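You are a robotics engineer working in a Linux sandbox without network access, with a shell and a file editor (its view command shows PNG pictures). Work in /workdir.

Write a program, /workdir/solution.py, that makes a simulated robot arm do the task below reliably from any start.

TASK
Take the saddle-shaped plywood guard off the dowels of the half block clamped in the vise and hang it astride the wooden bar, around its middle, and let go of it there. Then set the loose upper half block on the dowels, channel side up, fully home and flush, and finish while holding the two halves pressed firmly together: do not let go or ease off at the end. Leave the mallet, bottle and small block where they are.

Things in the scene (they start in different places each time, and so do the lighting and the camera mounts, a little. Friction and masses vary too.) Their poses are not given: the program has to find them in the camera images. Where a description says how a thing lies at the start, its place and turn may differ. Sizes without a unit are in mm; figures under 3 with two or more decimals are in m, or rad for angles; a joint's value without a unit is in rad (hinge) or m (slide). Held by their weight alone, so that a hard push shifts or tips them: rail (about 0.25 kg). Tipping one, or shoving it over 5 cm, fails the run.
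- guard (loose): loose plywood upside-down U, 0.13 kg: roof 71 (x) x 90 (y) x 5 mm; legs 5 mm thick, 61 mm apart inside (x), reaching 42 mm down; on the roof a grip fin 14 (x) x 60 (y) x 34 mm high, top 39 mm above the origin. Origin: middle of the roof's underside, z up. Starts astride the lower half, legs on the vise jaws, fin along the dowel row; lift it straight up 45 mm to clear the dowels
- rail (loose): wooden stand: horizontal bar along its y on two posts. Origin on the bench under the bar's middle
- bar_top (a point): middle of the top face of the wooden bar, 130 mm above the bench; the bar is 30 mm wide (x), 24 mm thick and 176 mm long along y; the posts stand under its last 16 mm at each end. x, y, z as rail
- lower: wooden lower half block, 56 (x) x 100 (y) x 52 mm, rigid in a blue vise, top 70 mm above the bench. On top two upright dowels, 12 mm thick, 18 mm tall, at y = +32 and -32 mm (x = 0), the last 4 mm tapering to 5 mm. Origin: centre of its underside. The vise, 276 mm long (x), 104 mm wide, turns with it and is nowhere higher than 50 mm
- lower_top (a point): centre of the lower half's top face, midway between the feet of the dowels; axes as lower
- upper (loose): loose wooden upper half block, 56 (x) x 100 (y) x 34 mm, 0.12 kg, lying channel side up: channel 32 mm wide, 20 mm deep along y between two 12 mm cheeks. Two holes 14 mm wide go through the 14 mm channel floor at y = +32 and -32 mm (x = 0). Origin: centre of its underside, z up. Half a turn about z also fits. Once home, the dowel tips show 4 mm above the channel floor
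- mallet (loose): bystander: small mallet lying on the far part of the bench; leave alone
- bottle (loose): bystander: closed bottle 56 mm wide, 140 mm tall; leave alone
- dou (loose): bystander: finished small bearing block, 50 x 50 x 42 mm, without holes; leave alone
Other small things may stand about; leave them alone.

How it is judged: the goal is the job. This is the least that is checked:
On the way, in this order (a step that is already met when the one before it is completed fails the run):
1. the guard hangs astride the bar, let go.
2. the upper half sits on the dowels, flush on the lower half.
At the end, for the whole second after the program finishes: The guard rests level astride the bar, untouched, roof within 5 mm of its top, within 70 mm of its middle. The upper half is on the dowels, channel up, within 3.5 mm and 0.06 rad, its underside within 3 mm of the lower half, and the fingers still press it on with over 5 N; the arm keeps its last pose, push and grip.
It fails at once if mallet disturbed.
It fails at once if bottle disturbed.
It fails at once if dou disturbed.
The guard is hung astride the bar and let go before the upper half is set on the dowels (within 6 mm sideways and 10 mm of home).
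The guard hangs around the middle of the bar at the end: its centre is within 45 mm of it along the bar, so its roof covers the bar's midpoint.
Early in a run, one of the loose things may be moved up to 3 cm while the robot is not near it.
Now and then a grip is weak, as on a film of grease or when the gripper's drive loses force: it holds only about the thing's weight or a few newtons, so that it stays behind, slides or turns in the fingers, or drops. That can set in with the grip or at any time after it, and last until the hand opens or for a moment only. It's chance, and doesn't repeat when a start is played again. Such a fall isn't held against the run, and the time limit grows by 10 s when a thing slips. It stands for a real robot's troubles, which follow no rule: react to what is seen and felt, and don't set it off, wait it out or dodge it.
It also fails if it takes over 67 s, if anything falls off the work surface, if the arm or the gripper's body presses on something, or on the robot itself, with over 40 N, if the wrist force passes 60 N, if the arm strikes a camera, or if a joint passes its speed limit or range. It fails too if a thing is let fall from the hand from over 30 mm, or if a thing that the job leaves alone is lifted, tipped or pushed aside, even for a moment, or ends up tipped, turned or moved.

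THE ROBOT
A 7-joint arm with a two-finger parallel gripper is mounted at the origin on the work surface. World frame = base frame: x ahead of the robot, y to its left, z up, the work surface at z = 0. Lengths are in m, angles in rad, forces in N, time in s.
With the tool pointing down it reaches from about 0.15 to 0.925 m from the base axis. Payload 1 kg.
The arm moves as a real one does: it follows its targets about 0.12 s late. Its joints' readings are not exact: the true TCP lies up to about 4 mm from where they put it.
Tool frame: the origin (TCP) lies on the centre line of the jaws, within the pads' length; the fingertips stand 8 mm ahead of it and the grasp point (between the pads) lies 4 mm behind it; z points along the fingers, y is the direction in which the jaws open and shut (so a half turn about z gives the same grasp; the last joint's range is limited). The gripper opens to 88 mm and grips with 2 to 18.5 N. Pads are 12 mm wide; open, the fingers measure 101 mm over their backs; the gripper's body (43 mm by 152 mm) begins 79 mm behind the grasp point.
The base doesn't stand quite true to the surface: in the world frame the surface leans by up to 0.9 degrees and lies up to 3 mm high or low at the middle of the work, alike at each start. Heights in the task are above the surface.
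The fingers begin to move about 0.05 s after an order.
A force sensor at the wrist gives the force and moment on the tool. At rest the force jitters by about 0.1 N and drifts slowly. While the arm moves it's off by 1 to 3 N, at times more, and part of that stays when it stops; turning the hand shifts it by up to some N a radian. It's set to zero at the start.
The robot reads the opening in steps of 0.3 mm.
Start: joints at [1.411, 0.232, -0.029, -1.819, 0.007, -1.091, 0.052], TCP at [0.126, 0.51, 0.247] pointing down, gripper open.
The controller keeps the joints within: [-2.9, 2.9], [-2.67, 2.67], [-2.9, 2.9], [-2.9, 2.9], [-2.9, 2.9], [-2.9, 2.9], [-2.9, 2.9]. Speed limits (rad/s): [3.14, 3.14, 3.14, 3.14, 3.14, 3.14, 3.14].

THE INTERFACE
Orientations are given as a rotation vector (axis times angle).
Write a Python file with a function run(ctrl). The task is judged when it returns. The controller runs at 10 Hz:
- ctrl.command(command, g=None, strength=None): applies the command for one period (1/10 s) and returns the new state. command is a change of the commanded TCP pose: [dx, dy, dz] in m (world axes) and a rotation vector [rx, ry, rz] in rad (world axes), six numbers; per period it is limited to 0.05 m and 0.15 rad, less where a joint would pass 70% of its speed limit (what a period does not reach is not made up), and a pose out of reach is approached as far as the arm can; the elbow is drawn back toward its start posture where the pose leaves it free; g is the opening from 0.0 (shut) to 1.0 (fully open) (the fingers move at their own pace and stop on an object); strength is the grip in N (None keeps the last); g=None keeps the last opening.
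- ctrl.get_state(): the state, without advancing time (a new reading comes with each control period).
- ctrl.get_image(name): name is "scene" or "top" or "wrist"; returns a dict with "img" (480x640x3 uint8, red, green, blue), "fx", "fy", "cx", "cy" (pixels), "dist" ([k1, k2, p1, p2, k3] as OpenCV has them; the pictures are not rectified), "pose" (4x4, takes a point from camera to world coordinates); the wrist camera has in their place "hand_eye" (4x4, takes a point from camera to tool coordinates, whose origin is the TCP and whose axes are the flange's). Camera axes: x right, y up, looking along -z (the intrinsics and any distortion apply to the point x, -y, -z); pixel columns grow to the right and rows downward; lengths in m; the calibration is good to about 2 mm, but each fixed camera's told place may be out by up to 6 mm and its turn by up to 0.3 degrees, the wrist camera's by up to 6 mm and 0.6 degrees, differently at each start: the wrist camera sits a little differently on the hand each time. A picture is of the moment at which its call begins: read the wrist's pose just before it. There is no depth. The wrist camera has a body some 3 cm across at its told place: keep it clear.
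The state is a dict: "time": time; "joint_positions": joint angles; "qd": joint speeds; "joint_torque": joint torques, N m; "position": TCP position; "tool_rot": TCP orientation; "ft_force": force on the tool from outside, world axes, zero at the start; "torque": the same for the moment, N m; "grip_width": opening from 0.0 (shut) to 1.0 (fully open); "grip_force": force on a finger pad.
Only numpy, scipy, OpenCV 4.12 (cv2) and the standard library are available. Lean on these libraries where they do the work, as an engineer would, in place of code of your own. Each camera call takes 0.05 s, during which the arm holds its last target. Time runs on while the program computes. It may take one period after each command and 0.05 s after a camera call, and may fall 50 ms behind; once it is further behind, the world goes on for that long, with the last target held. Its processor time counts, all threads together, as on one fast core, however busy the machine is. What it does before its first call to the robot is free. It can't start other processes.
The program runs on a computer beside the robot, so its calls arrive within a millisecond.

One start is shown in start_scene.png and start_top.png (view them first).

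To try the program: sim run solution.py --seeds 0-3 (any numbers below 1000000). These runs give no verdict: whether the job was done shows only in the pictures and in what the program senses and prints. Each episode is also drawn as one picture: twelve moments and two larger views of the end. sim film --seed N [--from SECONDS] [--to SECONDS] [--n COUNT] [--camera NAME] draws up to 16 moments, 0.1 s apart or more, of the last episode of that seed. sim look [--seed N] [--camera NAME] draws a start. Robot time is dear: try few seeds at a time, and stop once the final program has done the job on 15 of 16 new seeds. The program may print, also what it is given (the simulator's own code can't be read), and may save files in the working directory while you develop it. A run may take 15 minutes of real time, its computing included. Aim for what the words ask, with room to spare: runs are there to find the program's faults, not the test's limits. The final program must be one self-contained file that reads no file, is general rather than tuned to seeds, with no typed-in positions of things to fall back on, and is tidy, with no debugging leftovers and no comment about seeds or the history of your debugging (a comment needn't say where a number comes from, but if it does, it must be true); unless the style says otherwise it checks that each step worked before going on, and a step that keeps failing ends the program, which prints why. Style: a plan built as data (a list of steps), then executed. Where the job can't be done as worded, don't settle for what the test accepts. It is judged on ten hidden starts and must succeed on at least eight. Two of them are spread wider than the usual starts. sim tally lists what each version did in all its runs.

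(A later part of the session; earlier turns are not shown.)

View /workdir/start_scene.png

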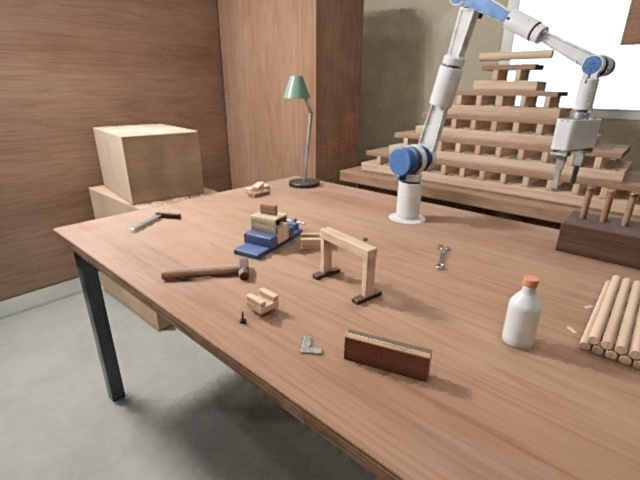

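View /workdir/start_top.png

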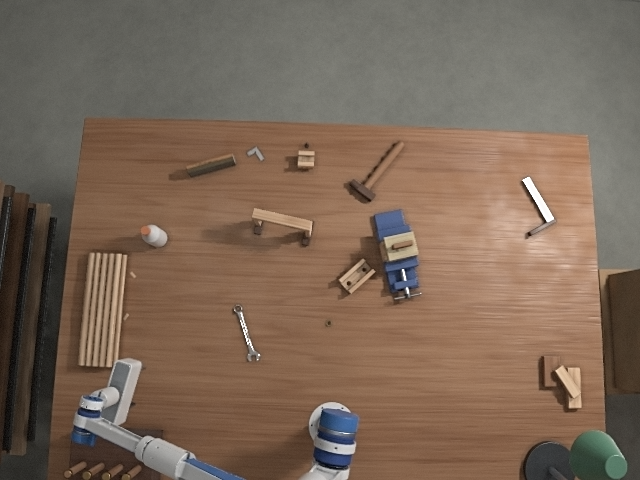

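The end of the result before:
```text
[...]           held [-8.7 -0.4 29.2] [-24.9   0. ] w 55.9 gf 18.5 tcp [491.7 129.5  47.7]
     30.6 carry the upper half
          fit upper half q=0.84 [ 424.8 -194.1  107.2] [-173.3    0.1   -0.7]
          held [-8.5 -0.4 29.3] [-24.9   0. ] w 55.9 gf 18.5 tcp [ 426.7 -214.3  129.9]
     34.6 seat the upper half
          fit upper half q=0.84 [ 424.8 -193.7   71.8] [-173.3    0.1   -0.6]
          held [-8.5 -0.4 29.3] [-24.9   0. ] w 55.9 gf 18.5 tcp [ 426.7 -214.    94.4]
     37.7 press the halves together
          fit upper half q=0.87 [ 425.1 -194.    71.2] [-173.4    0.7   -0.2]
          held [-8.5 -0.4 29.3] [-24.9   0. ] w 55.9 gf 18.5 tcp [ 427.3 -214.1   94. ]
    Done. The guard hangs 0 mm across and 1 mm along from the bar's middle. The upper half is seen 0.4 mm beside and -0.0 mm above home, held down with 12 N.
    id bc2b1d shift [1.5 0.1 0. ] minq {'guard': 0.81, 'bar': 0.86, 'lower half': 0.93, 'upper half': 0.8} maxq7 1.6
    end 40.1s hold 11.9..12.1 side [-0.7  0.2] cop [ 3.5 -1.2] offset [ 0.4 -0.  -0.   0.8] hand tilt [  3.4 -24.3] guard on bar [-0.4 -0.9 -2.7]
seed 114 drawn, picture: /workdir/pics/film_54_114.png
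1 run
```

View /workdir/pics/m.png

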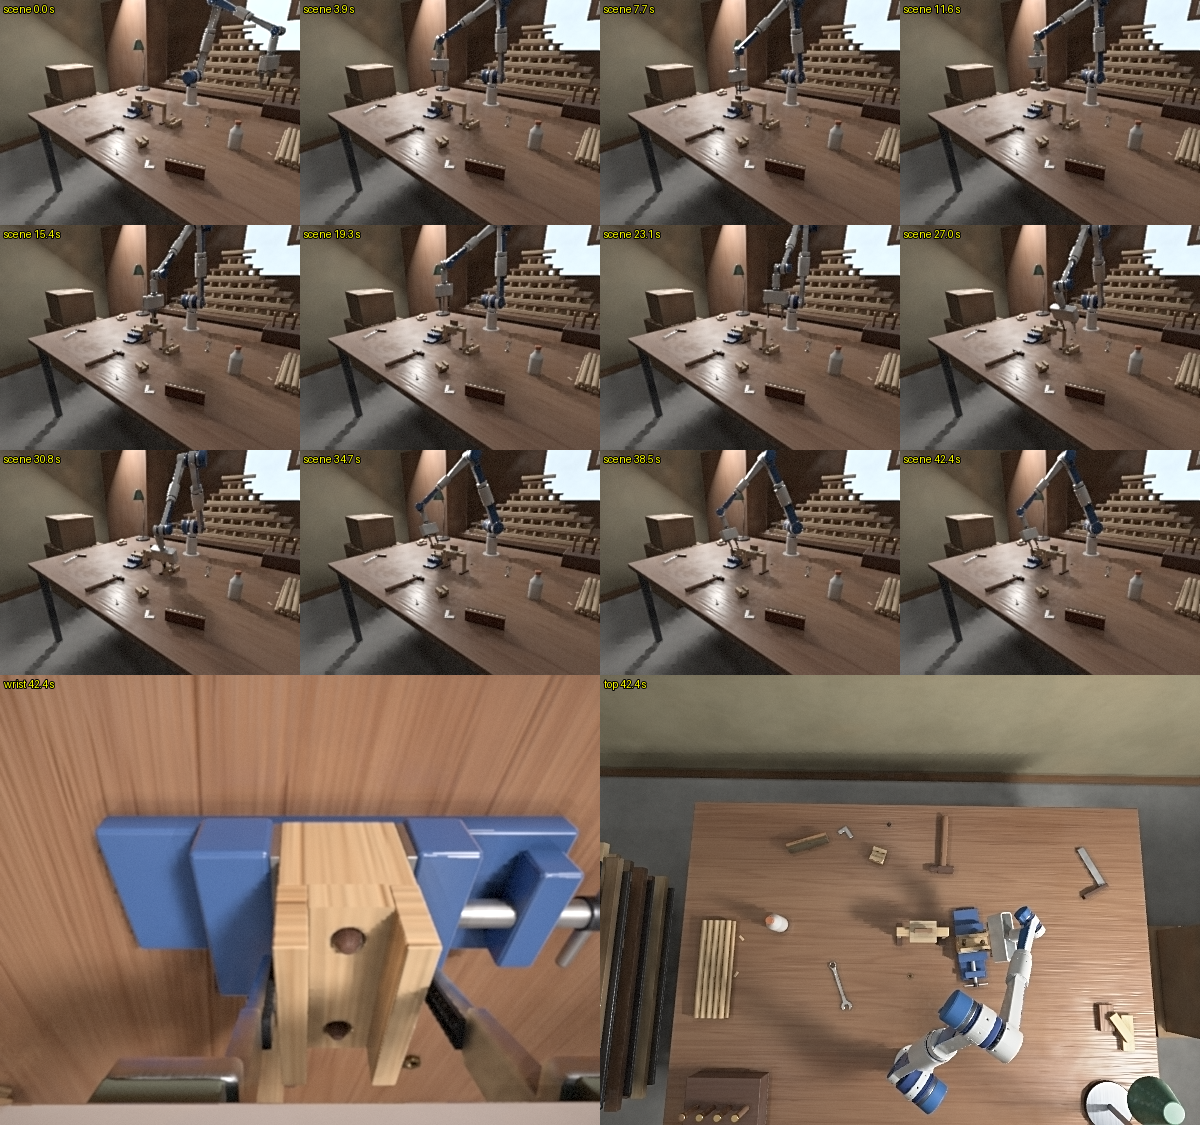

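```bash
cd /workdir; sim run solution.py --seeds 200-207 | grep -v -e printed -e drawn
```

```text
seed 200: ran (47.93 s, 1.57 s of it while the program computed)
  peaks (forces smoothed over 0.04 s; joint_speed as a share of its limit): {'wrist_N': 10.46, 'joint_speed': 0.46}
    Could not check the guard: the guard does not hang level at the middle of the bar.
    Done. The guard hangs 3 mm across and 0 mm along from the bar's middle. The upper half is seen 0.9 mm beside and +0.8 mm above home, held down with 12 N.
seed 201: ran (39.27 s, 0.72 s of it while the program computed)
  peaks (forces smoothed over 0.04 s; joint_speed as a share of its limit): {'wrist_N': 14.31, 'joint_speed': 0.46}
    Done. The guard hangs 1 mm across and 0 mm along from the bar's middle. The upper half is seen 1.5 mm beside and +0.7 mm above home, held down with 14 N.
seed 202: ran (42.32 s, 0.92 s of it while the program computed)
  peaks (forces smoothed over 0.04 s; joint_speed as a share of its limit): {'wrist_N': 15.47, 'joint_speed': 0.46}
    Done. The guard hangs 1 mm across and 0 mm along from the bar's middle. The upper half is seen 1.4 mm beside and +0.2 mm above home, held down with 11 N.
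seed 203: ran (41.77 s, 0.82 s of it while the program computed)
  peaks (forces smoothed over 0.04 s; joint_speed as a share of its limit): {'wrist_N': 14.9, 'joint_speed': 0.39}
    Done. The guard hangs 5 mm across and 0 mm along from the bar's middle. The upper half is seen 0.5 mm beside and +0.8 mm above home, held down with 12 N.
seed 204: ran (41.48 s, 0.82 s of it while the program computed)
  peaks (forces smoothed over 0.04 s; joint_speed as a share of its limit): {'wrist_N': 14.31, 'joint_speed': 0.45}
    Done. The guard hangs 1 mm across and 1 mm along from the bar's middle. The upper half is seen 1.2 mm beside and +0.8 mm above home, held down with 11 N.
seed 205: ran (51.85 s, 1.55 s of it while the program computed)
  peaks (forces smoothed over 0.04 s; joint_speed as a share of its limit): {'wrist_N': 10.33, 'joint_speed': 0.42}
    Could not lift the upper half: the upper half slipped out of the fingers.
    Done. The guard hangs 1 mm across and 0 mm along from the bar's middle. The upper half is seen 0.7 mm beside and +0.5 mm above home, held down with 10 N.
seed 206: ran (43.13 s, 1.08 s of it while the program computed)
  peaks (forces smoothed over 0.04 s; joint_speed as a share of its limit): {'wrist_N': 14.28, 'joint_speed': 0.45}
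    Done. The guard hangs 0 mm across and 1 mm along from the bar's middle. The upper half is seen 0.8 mm beside and +0.8 mm above home, held down with 13 N.
seed 207: ran (39.98 s, 1.18 s of it while the program computed)
  peaks (forces smoothed over 0.04 s; joint_speed as a share of its limit): {'wrist_N': 10.47, 'joint_speed': 0.43}
    Done. The guard hangs 3 mm across and 1 mm along from the bar's middle. The upper half is seen 0.5 mm beside and +0.5 mm above home, held down with 11 N.
8 run
```

```bash
cd /workdir; sim film --seed 200 --from 12 --to 30 --n 16 --camera wrist; cp $(ls -t pics/part_*_200.png | head -1) pics/m.png; sim run solution.py --seeds 208-215 | grep -v -e printed -e drawn;  python3 - <<'E'
import cv2,glob,numpy as np
for k,r in enumerate((range(200,208),range(208,216))):
    ims=[]
    for s in r:
        im=cv2.imread(glob.glob(f'pics/film_*_{s}.png')[0])[675:]
        t=np.hstack([im[130:450,210:490],im[130:450,640:1160]]); cv2.putText(t,str(s),(5,20),0,.7,(255,255,255),2); ims.append(t)
    cv2.imwrite(f'pics/end{k}.png',np.vstack([np.hstack(ims[i:i+2]) for i in range(0,8,2)]))
E
```

View /workdir/pics/m.png

View /workdir/pics/end0.png

View /workdir/pics/end1.png

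```text
picture: /workdir/pics/part_3_200.png
seed 208: ran (42.22 s, 1.07 s of it while the program computed)
  peaks (forces smoothed over 0.04 s; joint_speed as a share of its limit): {'wrist_N': 15.12, 'joint_speed': 0.44}
    Done. The guard hangs 1 mm across and 0 mm along from the bar's middle. The upper half is seen 0.9 mm beside and +0.1 mm above home, held down with 15 N.
seed 209: ran (45.03 s, 1.43 s of it while the program computed)
  peaks (forces smoothed over 0.04 s; joint_speed as a share of its limit): {'wrist_N': 15.29, 'joint_speed': 0.53}
    Could not press the halves together: the upper half is not held down firmly.
    Done. The guard hangs 1 mm across and 1 mm along from the bar's middle. The upper half is seen 0.4 mm beside and +0.4 mm above home, held down with 11 N.
seed 210: ran (41.45 s, 1.05 s of it while the program computed)
  peaks (forces smoothed over 0.04 s; joint_speed as a share of its limit): {'wrist_N': 13.33, 'joint_speed': 0.47}
    Done. The guard hangs 0 mm across and 1 mm along from the bar's middle. The upper half is seen 0.7 mm beside and +0.1 mm above home, held down with 12 N.
seed 211: ran (38.72 s, 0.57 s of it while the program computed)
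  peaks (forces smoothed over 0.04 s; joint_speed as a share of its limit): {'wrist_N': 13.63, 'joint_speed': 0.57}
    Done. The guard hangs 1 mm across and 0 mm along from the bar's middle. The upper half is seen 1.1 mm beside and +1.6 mm above home, held down with 14 N.
seed 212: ran (39.16 s, 0.91 s of it while the program computed)
  peaks (forces smoothed over 0.04 s; joint_speed as a share of its limit): {'wrist_N': 11.23, 'joint_speed': 0.59}
    Done. The guard hangs 1 mm across and 1 mm along from the bar's middle. The upper half is seen 0.4 mm beside and +0.6 mm above home, held down with 11 N.
seed 213: ran (46.14 s, 1.24 s of it while the program computed)
  peaks (forces smoothed over 0.04 s; joint_speed as a share of its limit): {'wrist_N': 11.15, 'joint_speed': 0.43}
    Could not locate the bar: the guard slipped out of the fingers.
    Done. The guard hangs 1 mm across and 3 mm along from the bar's middle. The upper half is seen 0.2 mm beside and +0.5 mm above home, held down with 11 N.
seed 214: ran (50.4 s, 1.45 s of it while the program computed)
  peaks (forces smoothed over 0.04 s; joint_speed as a share of its limit): {'wrist_N': 10.03, 'joint_speed': 0.41}
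    Could not lift the guard: the guard slipped out of the fingers.
    Done. The guard hangs 2 mm across and 2 mm along from the bar's middle. The upper half is seen 0.3 mm beside and +0.4 mm above home, held down with 11 N.
seed 215: ran (35.39 s, 1.04 s of it while the program computed)
  peaks (forces smoothed over 0.04 s; joint_speed as a share of its limit): {'wrist_N': 13.68, 'joint_speed': 0.43}
    Done. The guard hangs 1 mm across and 2 mm along from the bar's middle. The upper half is seen 0.6 mm beside and +1.0 mm above home, held down with 13 N.
8 run
```

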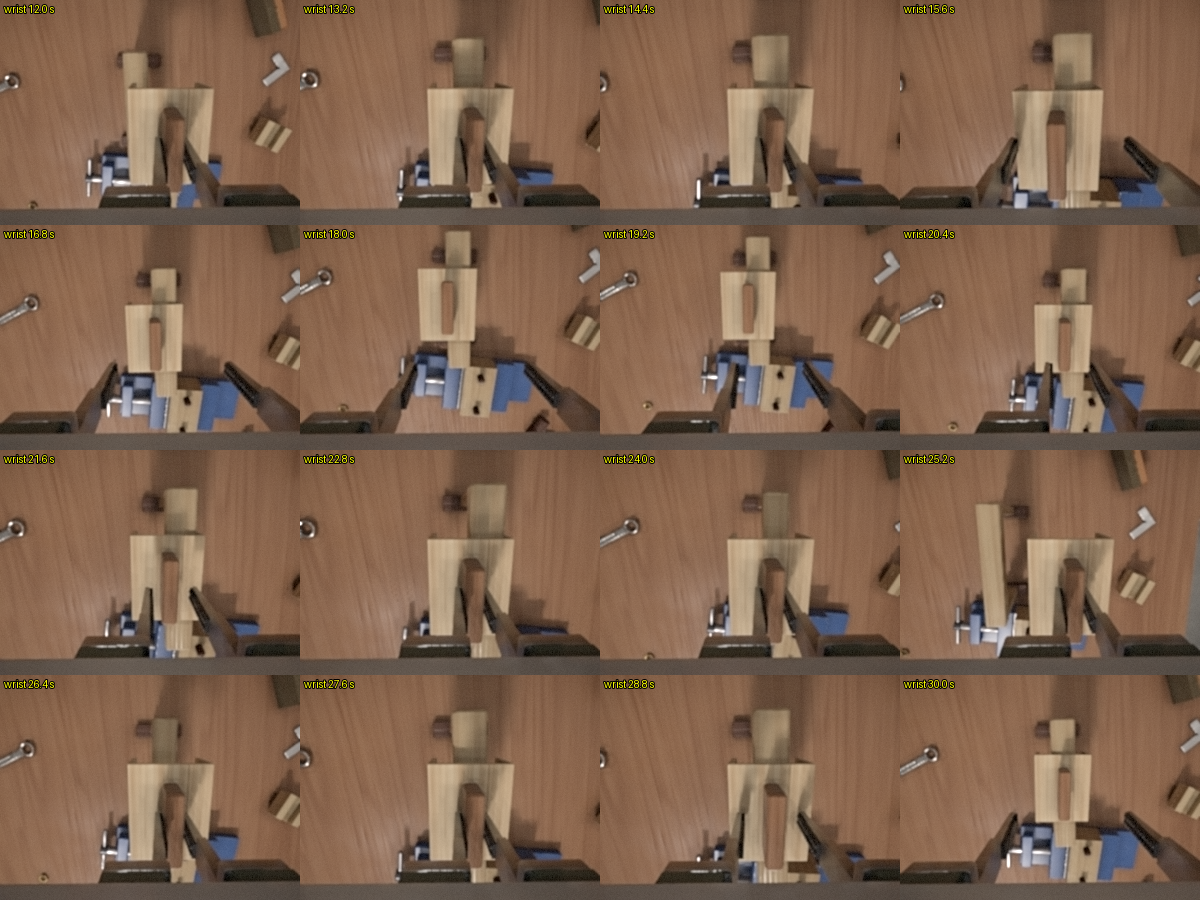

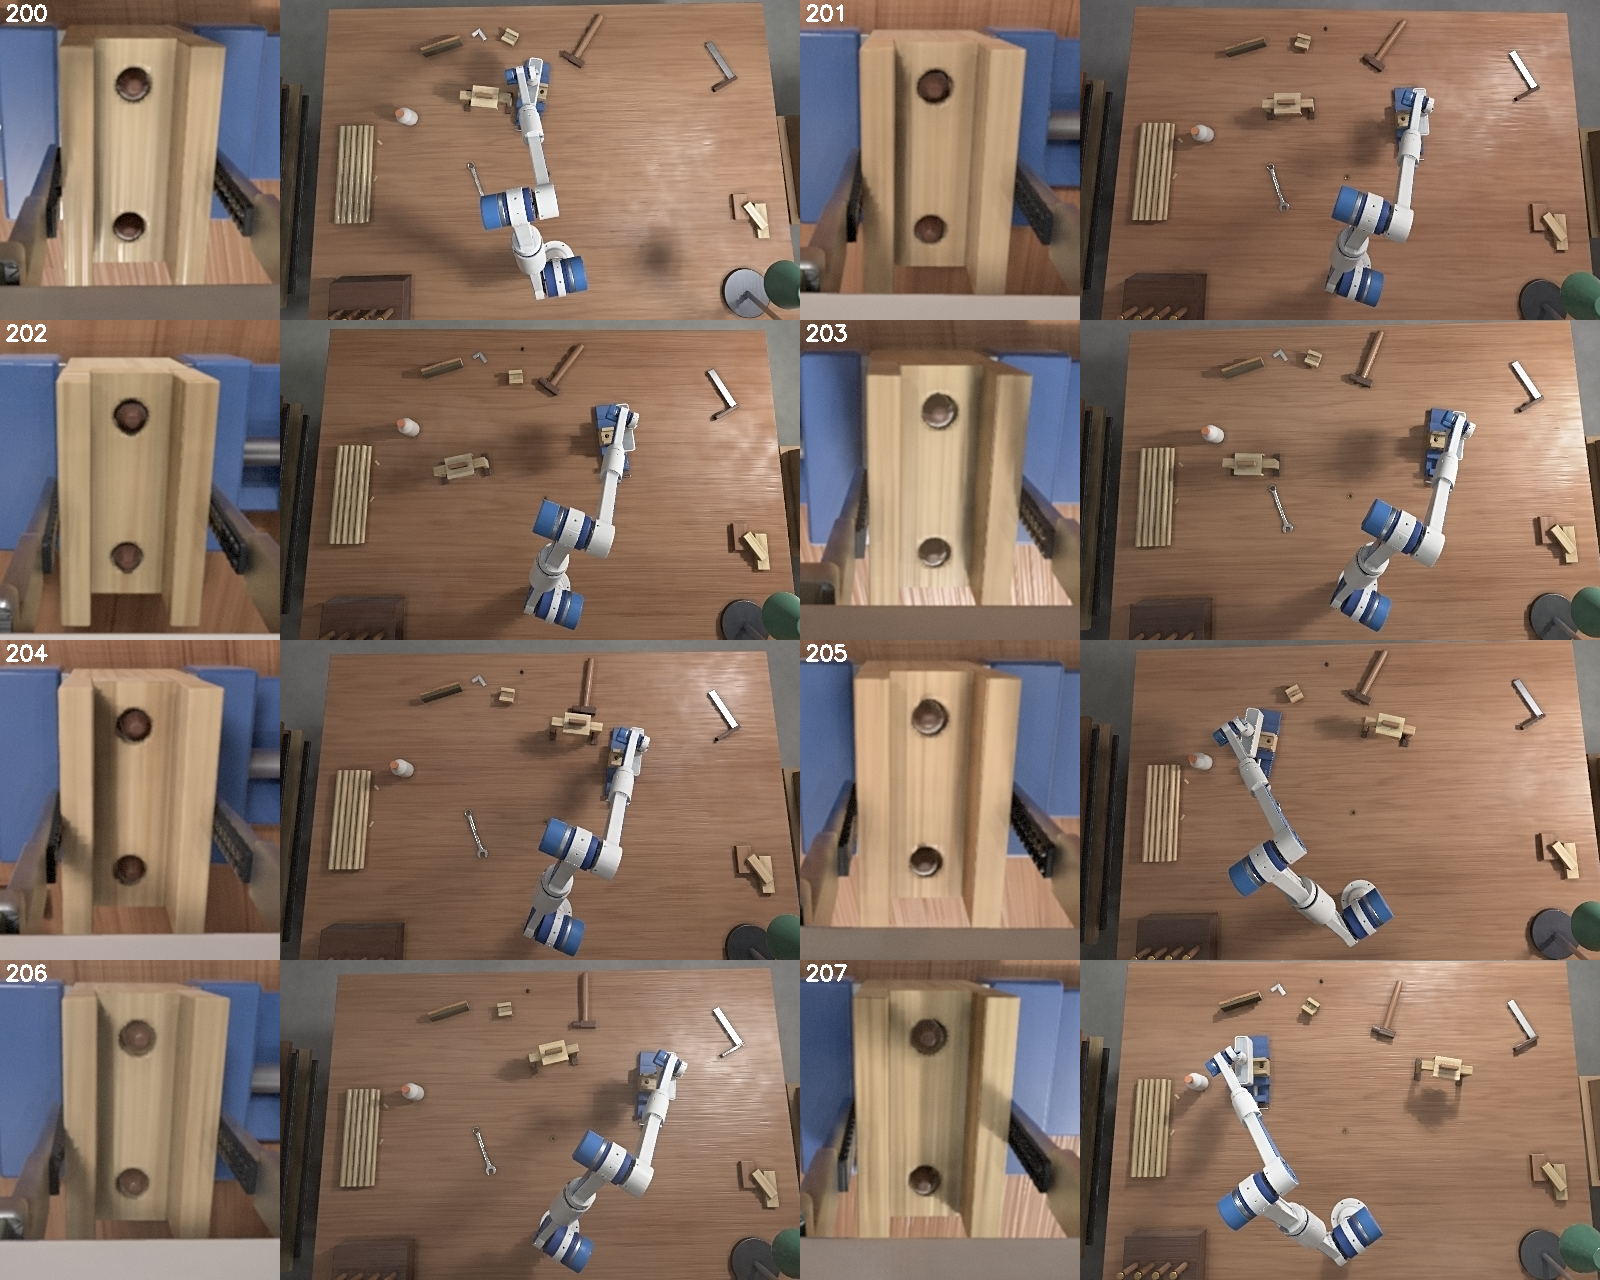

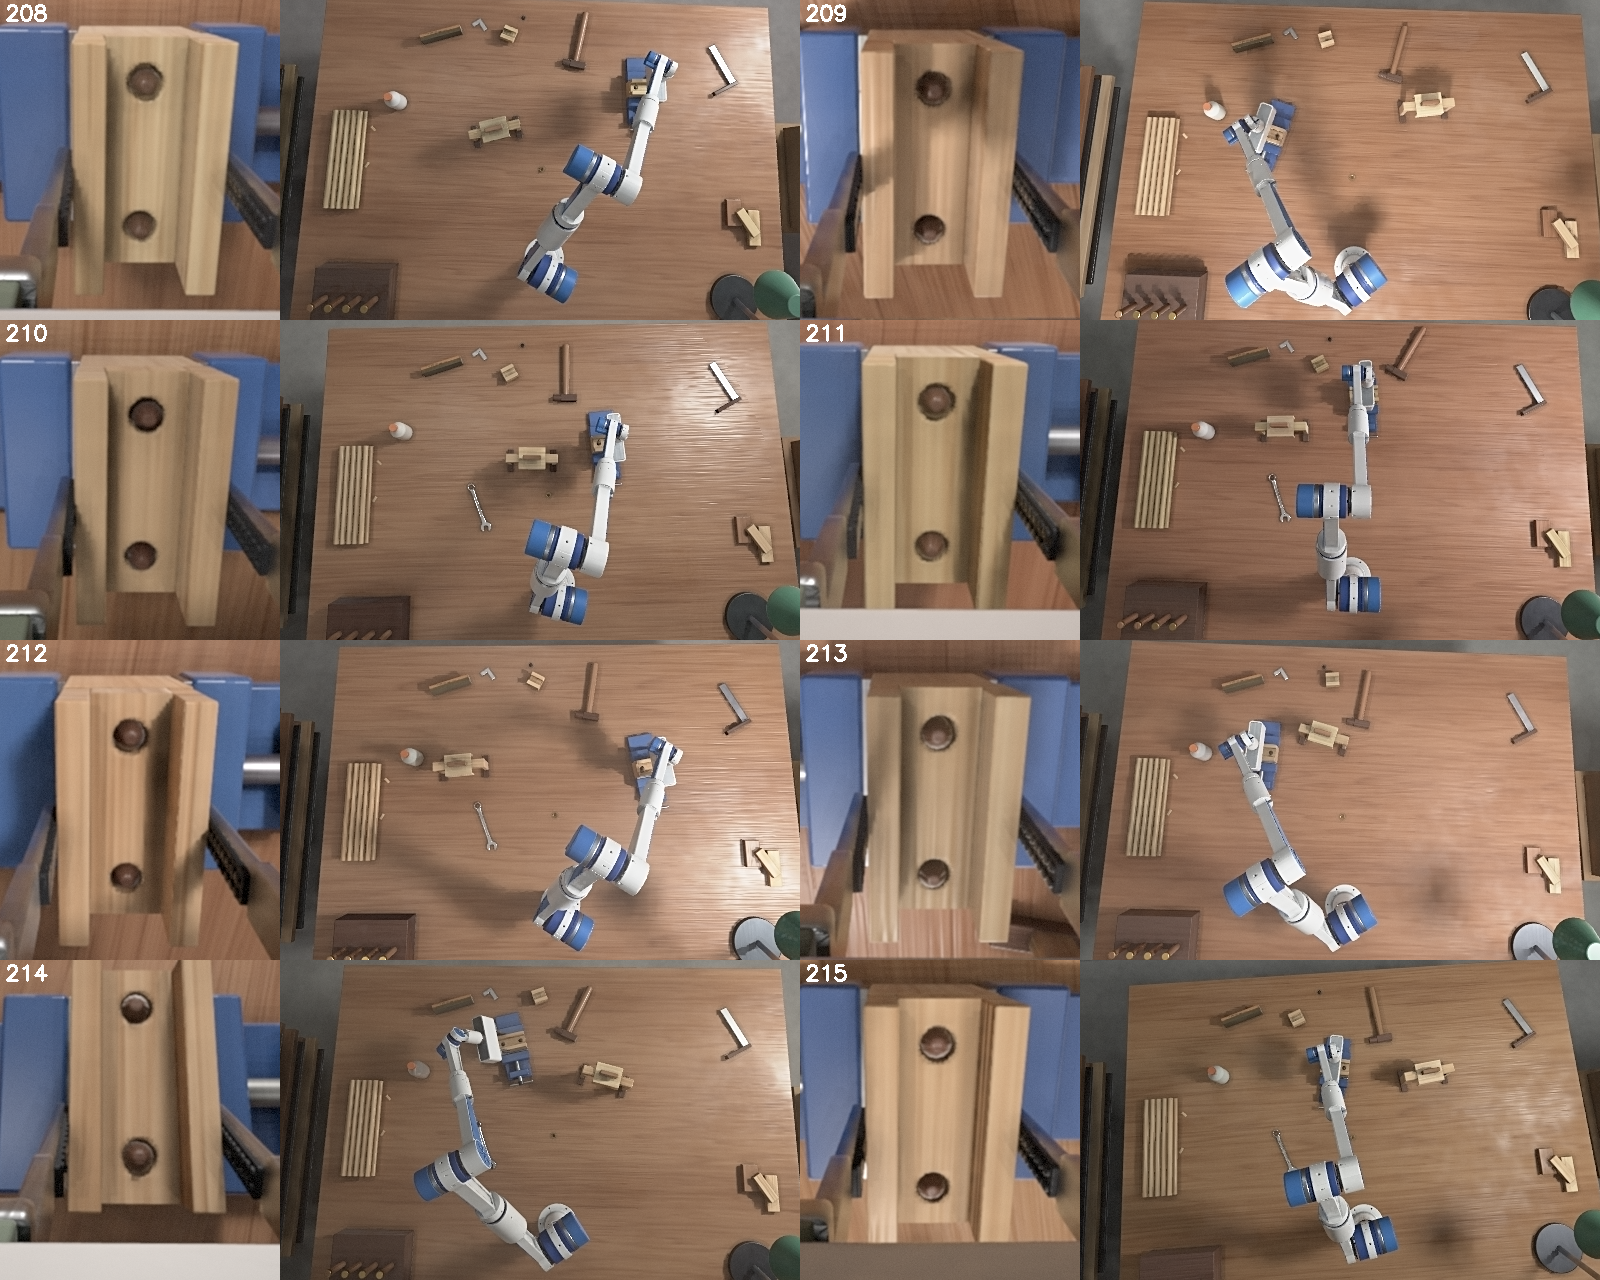

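```bash
cd /workdir; sim tally | tail -30; grep -n -i -E "seed|debug|open\(|pickle|todo" solution.py; wc -l solution.py; md5sum solution.py; sha1sum solution.py; sha256sum solution.py; rm -rf __pycache__ dev/__pycache__ data
```

```text
versions 1-7: 21 runs
version 8, dev/_t.py: 4 runs, on seeds 3-6; peak wrist force 12 N, highest fall 0 mm, largest shift of a thing to be left alone 0 mm
version 9, dev/_t.py: 1 runs, on seeds 4; peak wrist force 11 N, highest fall 131 mm, largest shift of a thing to be left alone 0 mm
version 10, dev/_t.py: 1 runs, on seeds 7; peak wrist force 13 N, highest fall 19 mm, largest shift of a thing to be left alone 0 mm
version 11, dev/_t.py: 1 runs, on seeds 8; peak wrist force 26 N, highest fall 13 mm, largest shift of a thing to be left alone 0 mm
version 12, dev/_t.py: 1 runs, on seeds 9; peak wrist force 13 N, highest fall 0 mm, largest shift of a thing to be left alone 0 mm
version 13, dev/_t.py: 5 runs, on seeds 1,10-13; peak wrist force 15 N, highest fall 0 mm, largest shift of a thing to be left alone 0 mm
version 14, dev/_t.py: 1 runs, on seeds 14; peak wrist force 14 N, highest fall 0 mm, largest shift of a thing to be left alone 0 mm
version 15, dev/_t.py: 1 runs, on seeds 15; peak wrist force 14 N, highest fall 24 mm, largest shift of a thing to be left alone 0 mm
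version 16, solution.py: 16 runs, on seeds 100-115; peak wrist force 60 N, highest fall 0 mm, largest shift of a thing to be left alone 0 mm
version 17, dev/_t.py: 1 runs, on seeds 114; peak wrist force 7 N, highest fall 0 mm, largest shift of a thing to be left alone 0 mm
version 18, dev/_t.py: 1 runs, on seeds 114; peak wrist force 14 N, highest fall 0 mm, largest shift of a thing to be left alone 0 mm
version 19, solution.py as it stands: 16 runs, on seeds 200-215; peak wrist force 16 N, highest fall 77 mm, largest shift of a thing to be left alone 0 mm
884 solution.py
7986294802ff9f91001e209cea8448f3  solution.py
919b537c2a577957bd74bfd518d298c9b9909061  solution.py
011082923441bc62fbfa6ba0abff15bce459d1edaa64917ef8781e5ac26f7dcb  solution.py
```

```bash
cd /workdir; sim film --seed 213 --from 8.5 --to 13 --n 16 --camera wrist; cp $(ls -t pics/part_*_213.png | head -1) pics/m.png
```

View /workdir/pics/m.png

```text
picture: /workdir/pics/part_4_213.png
```

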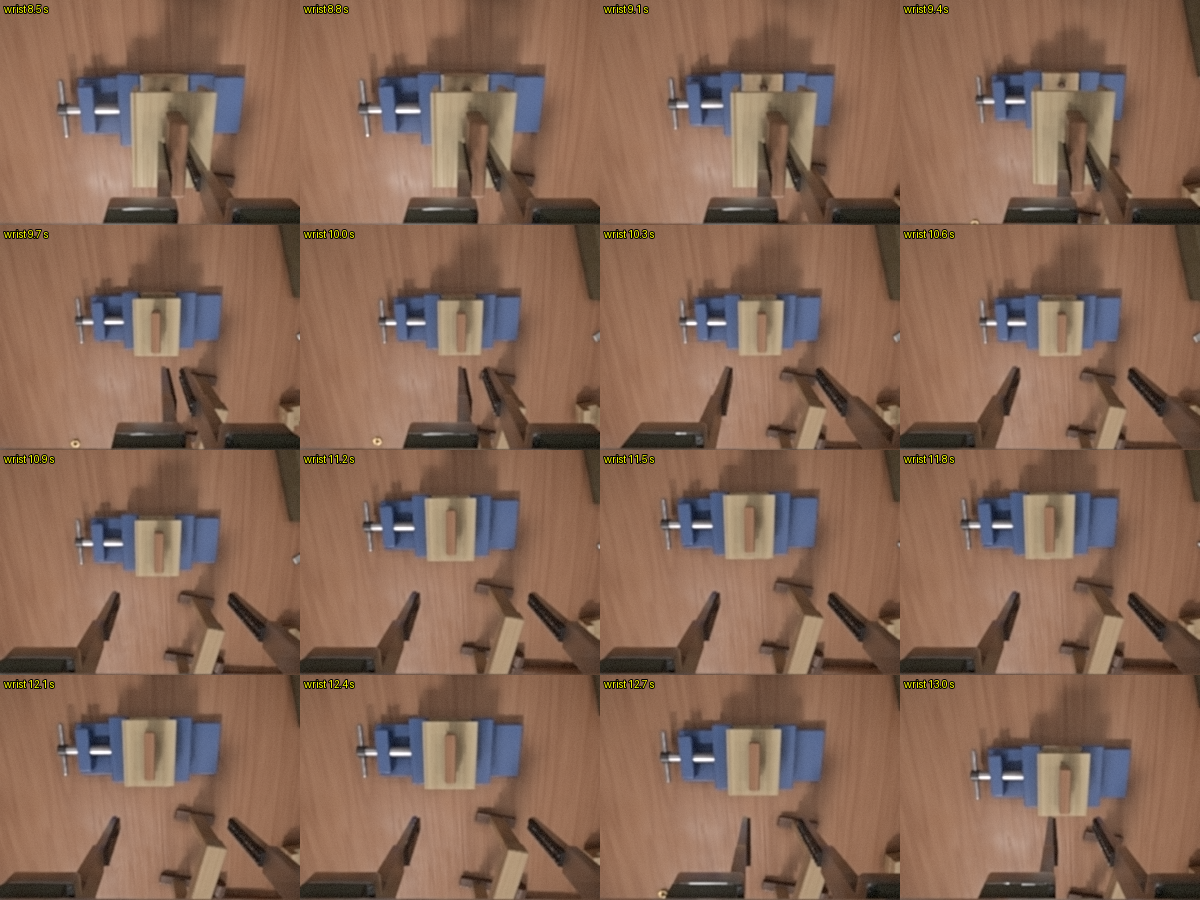

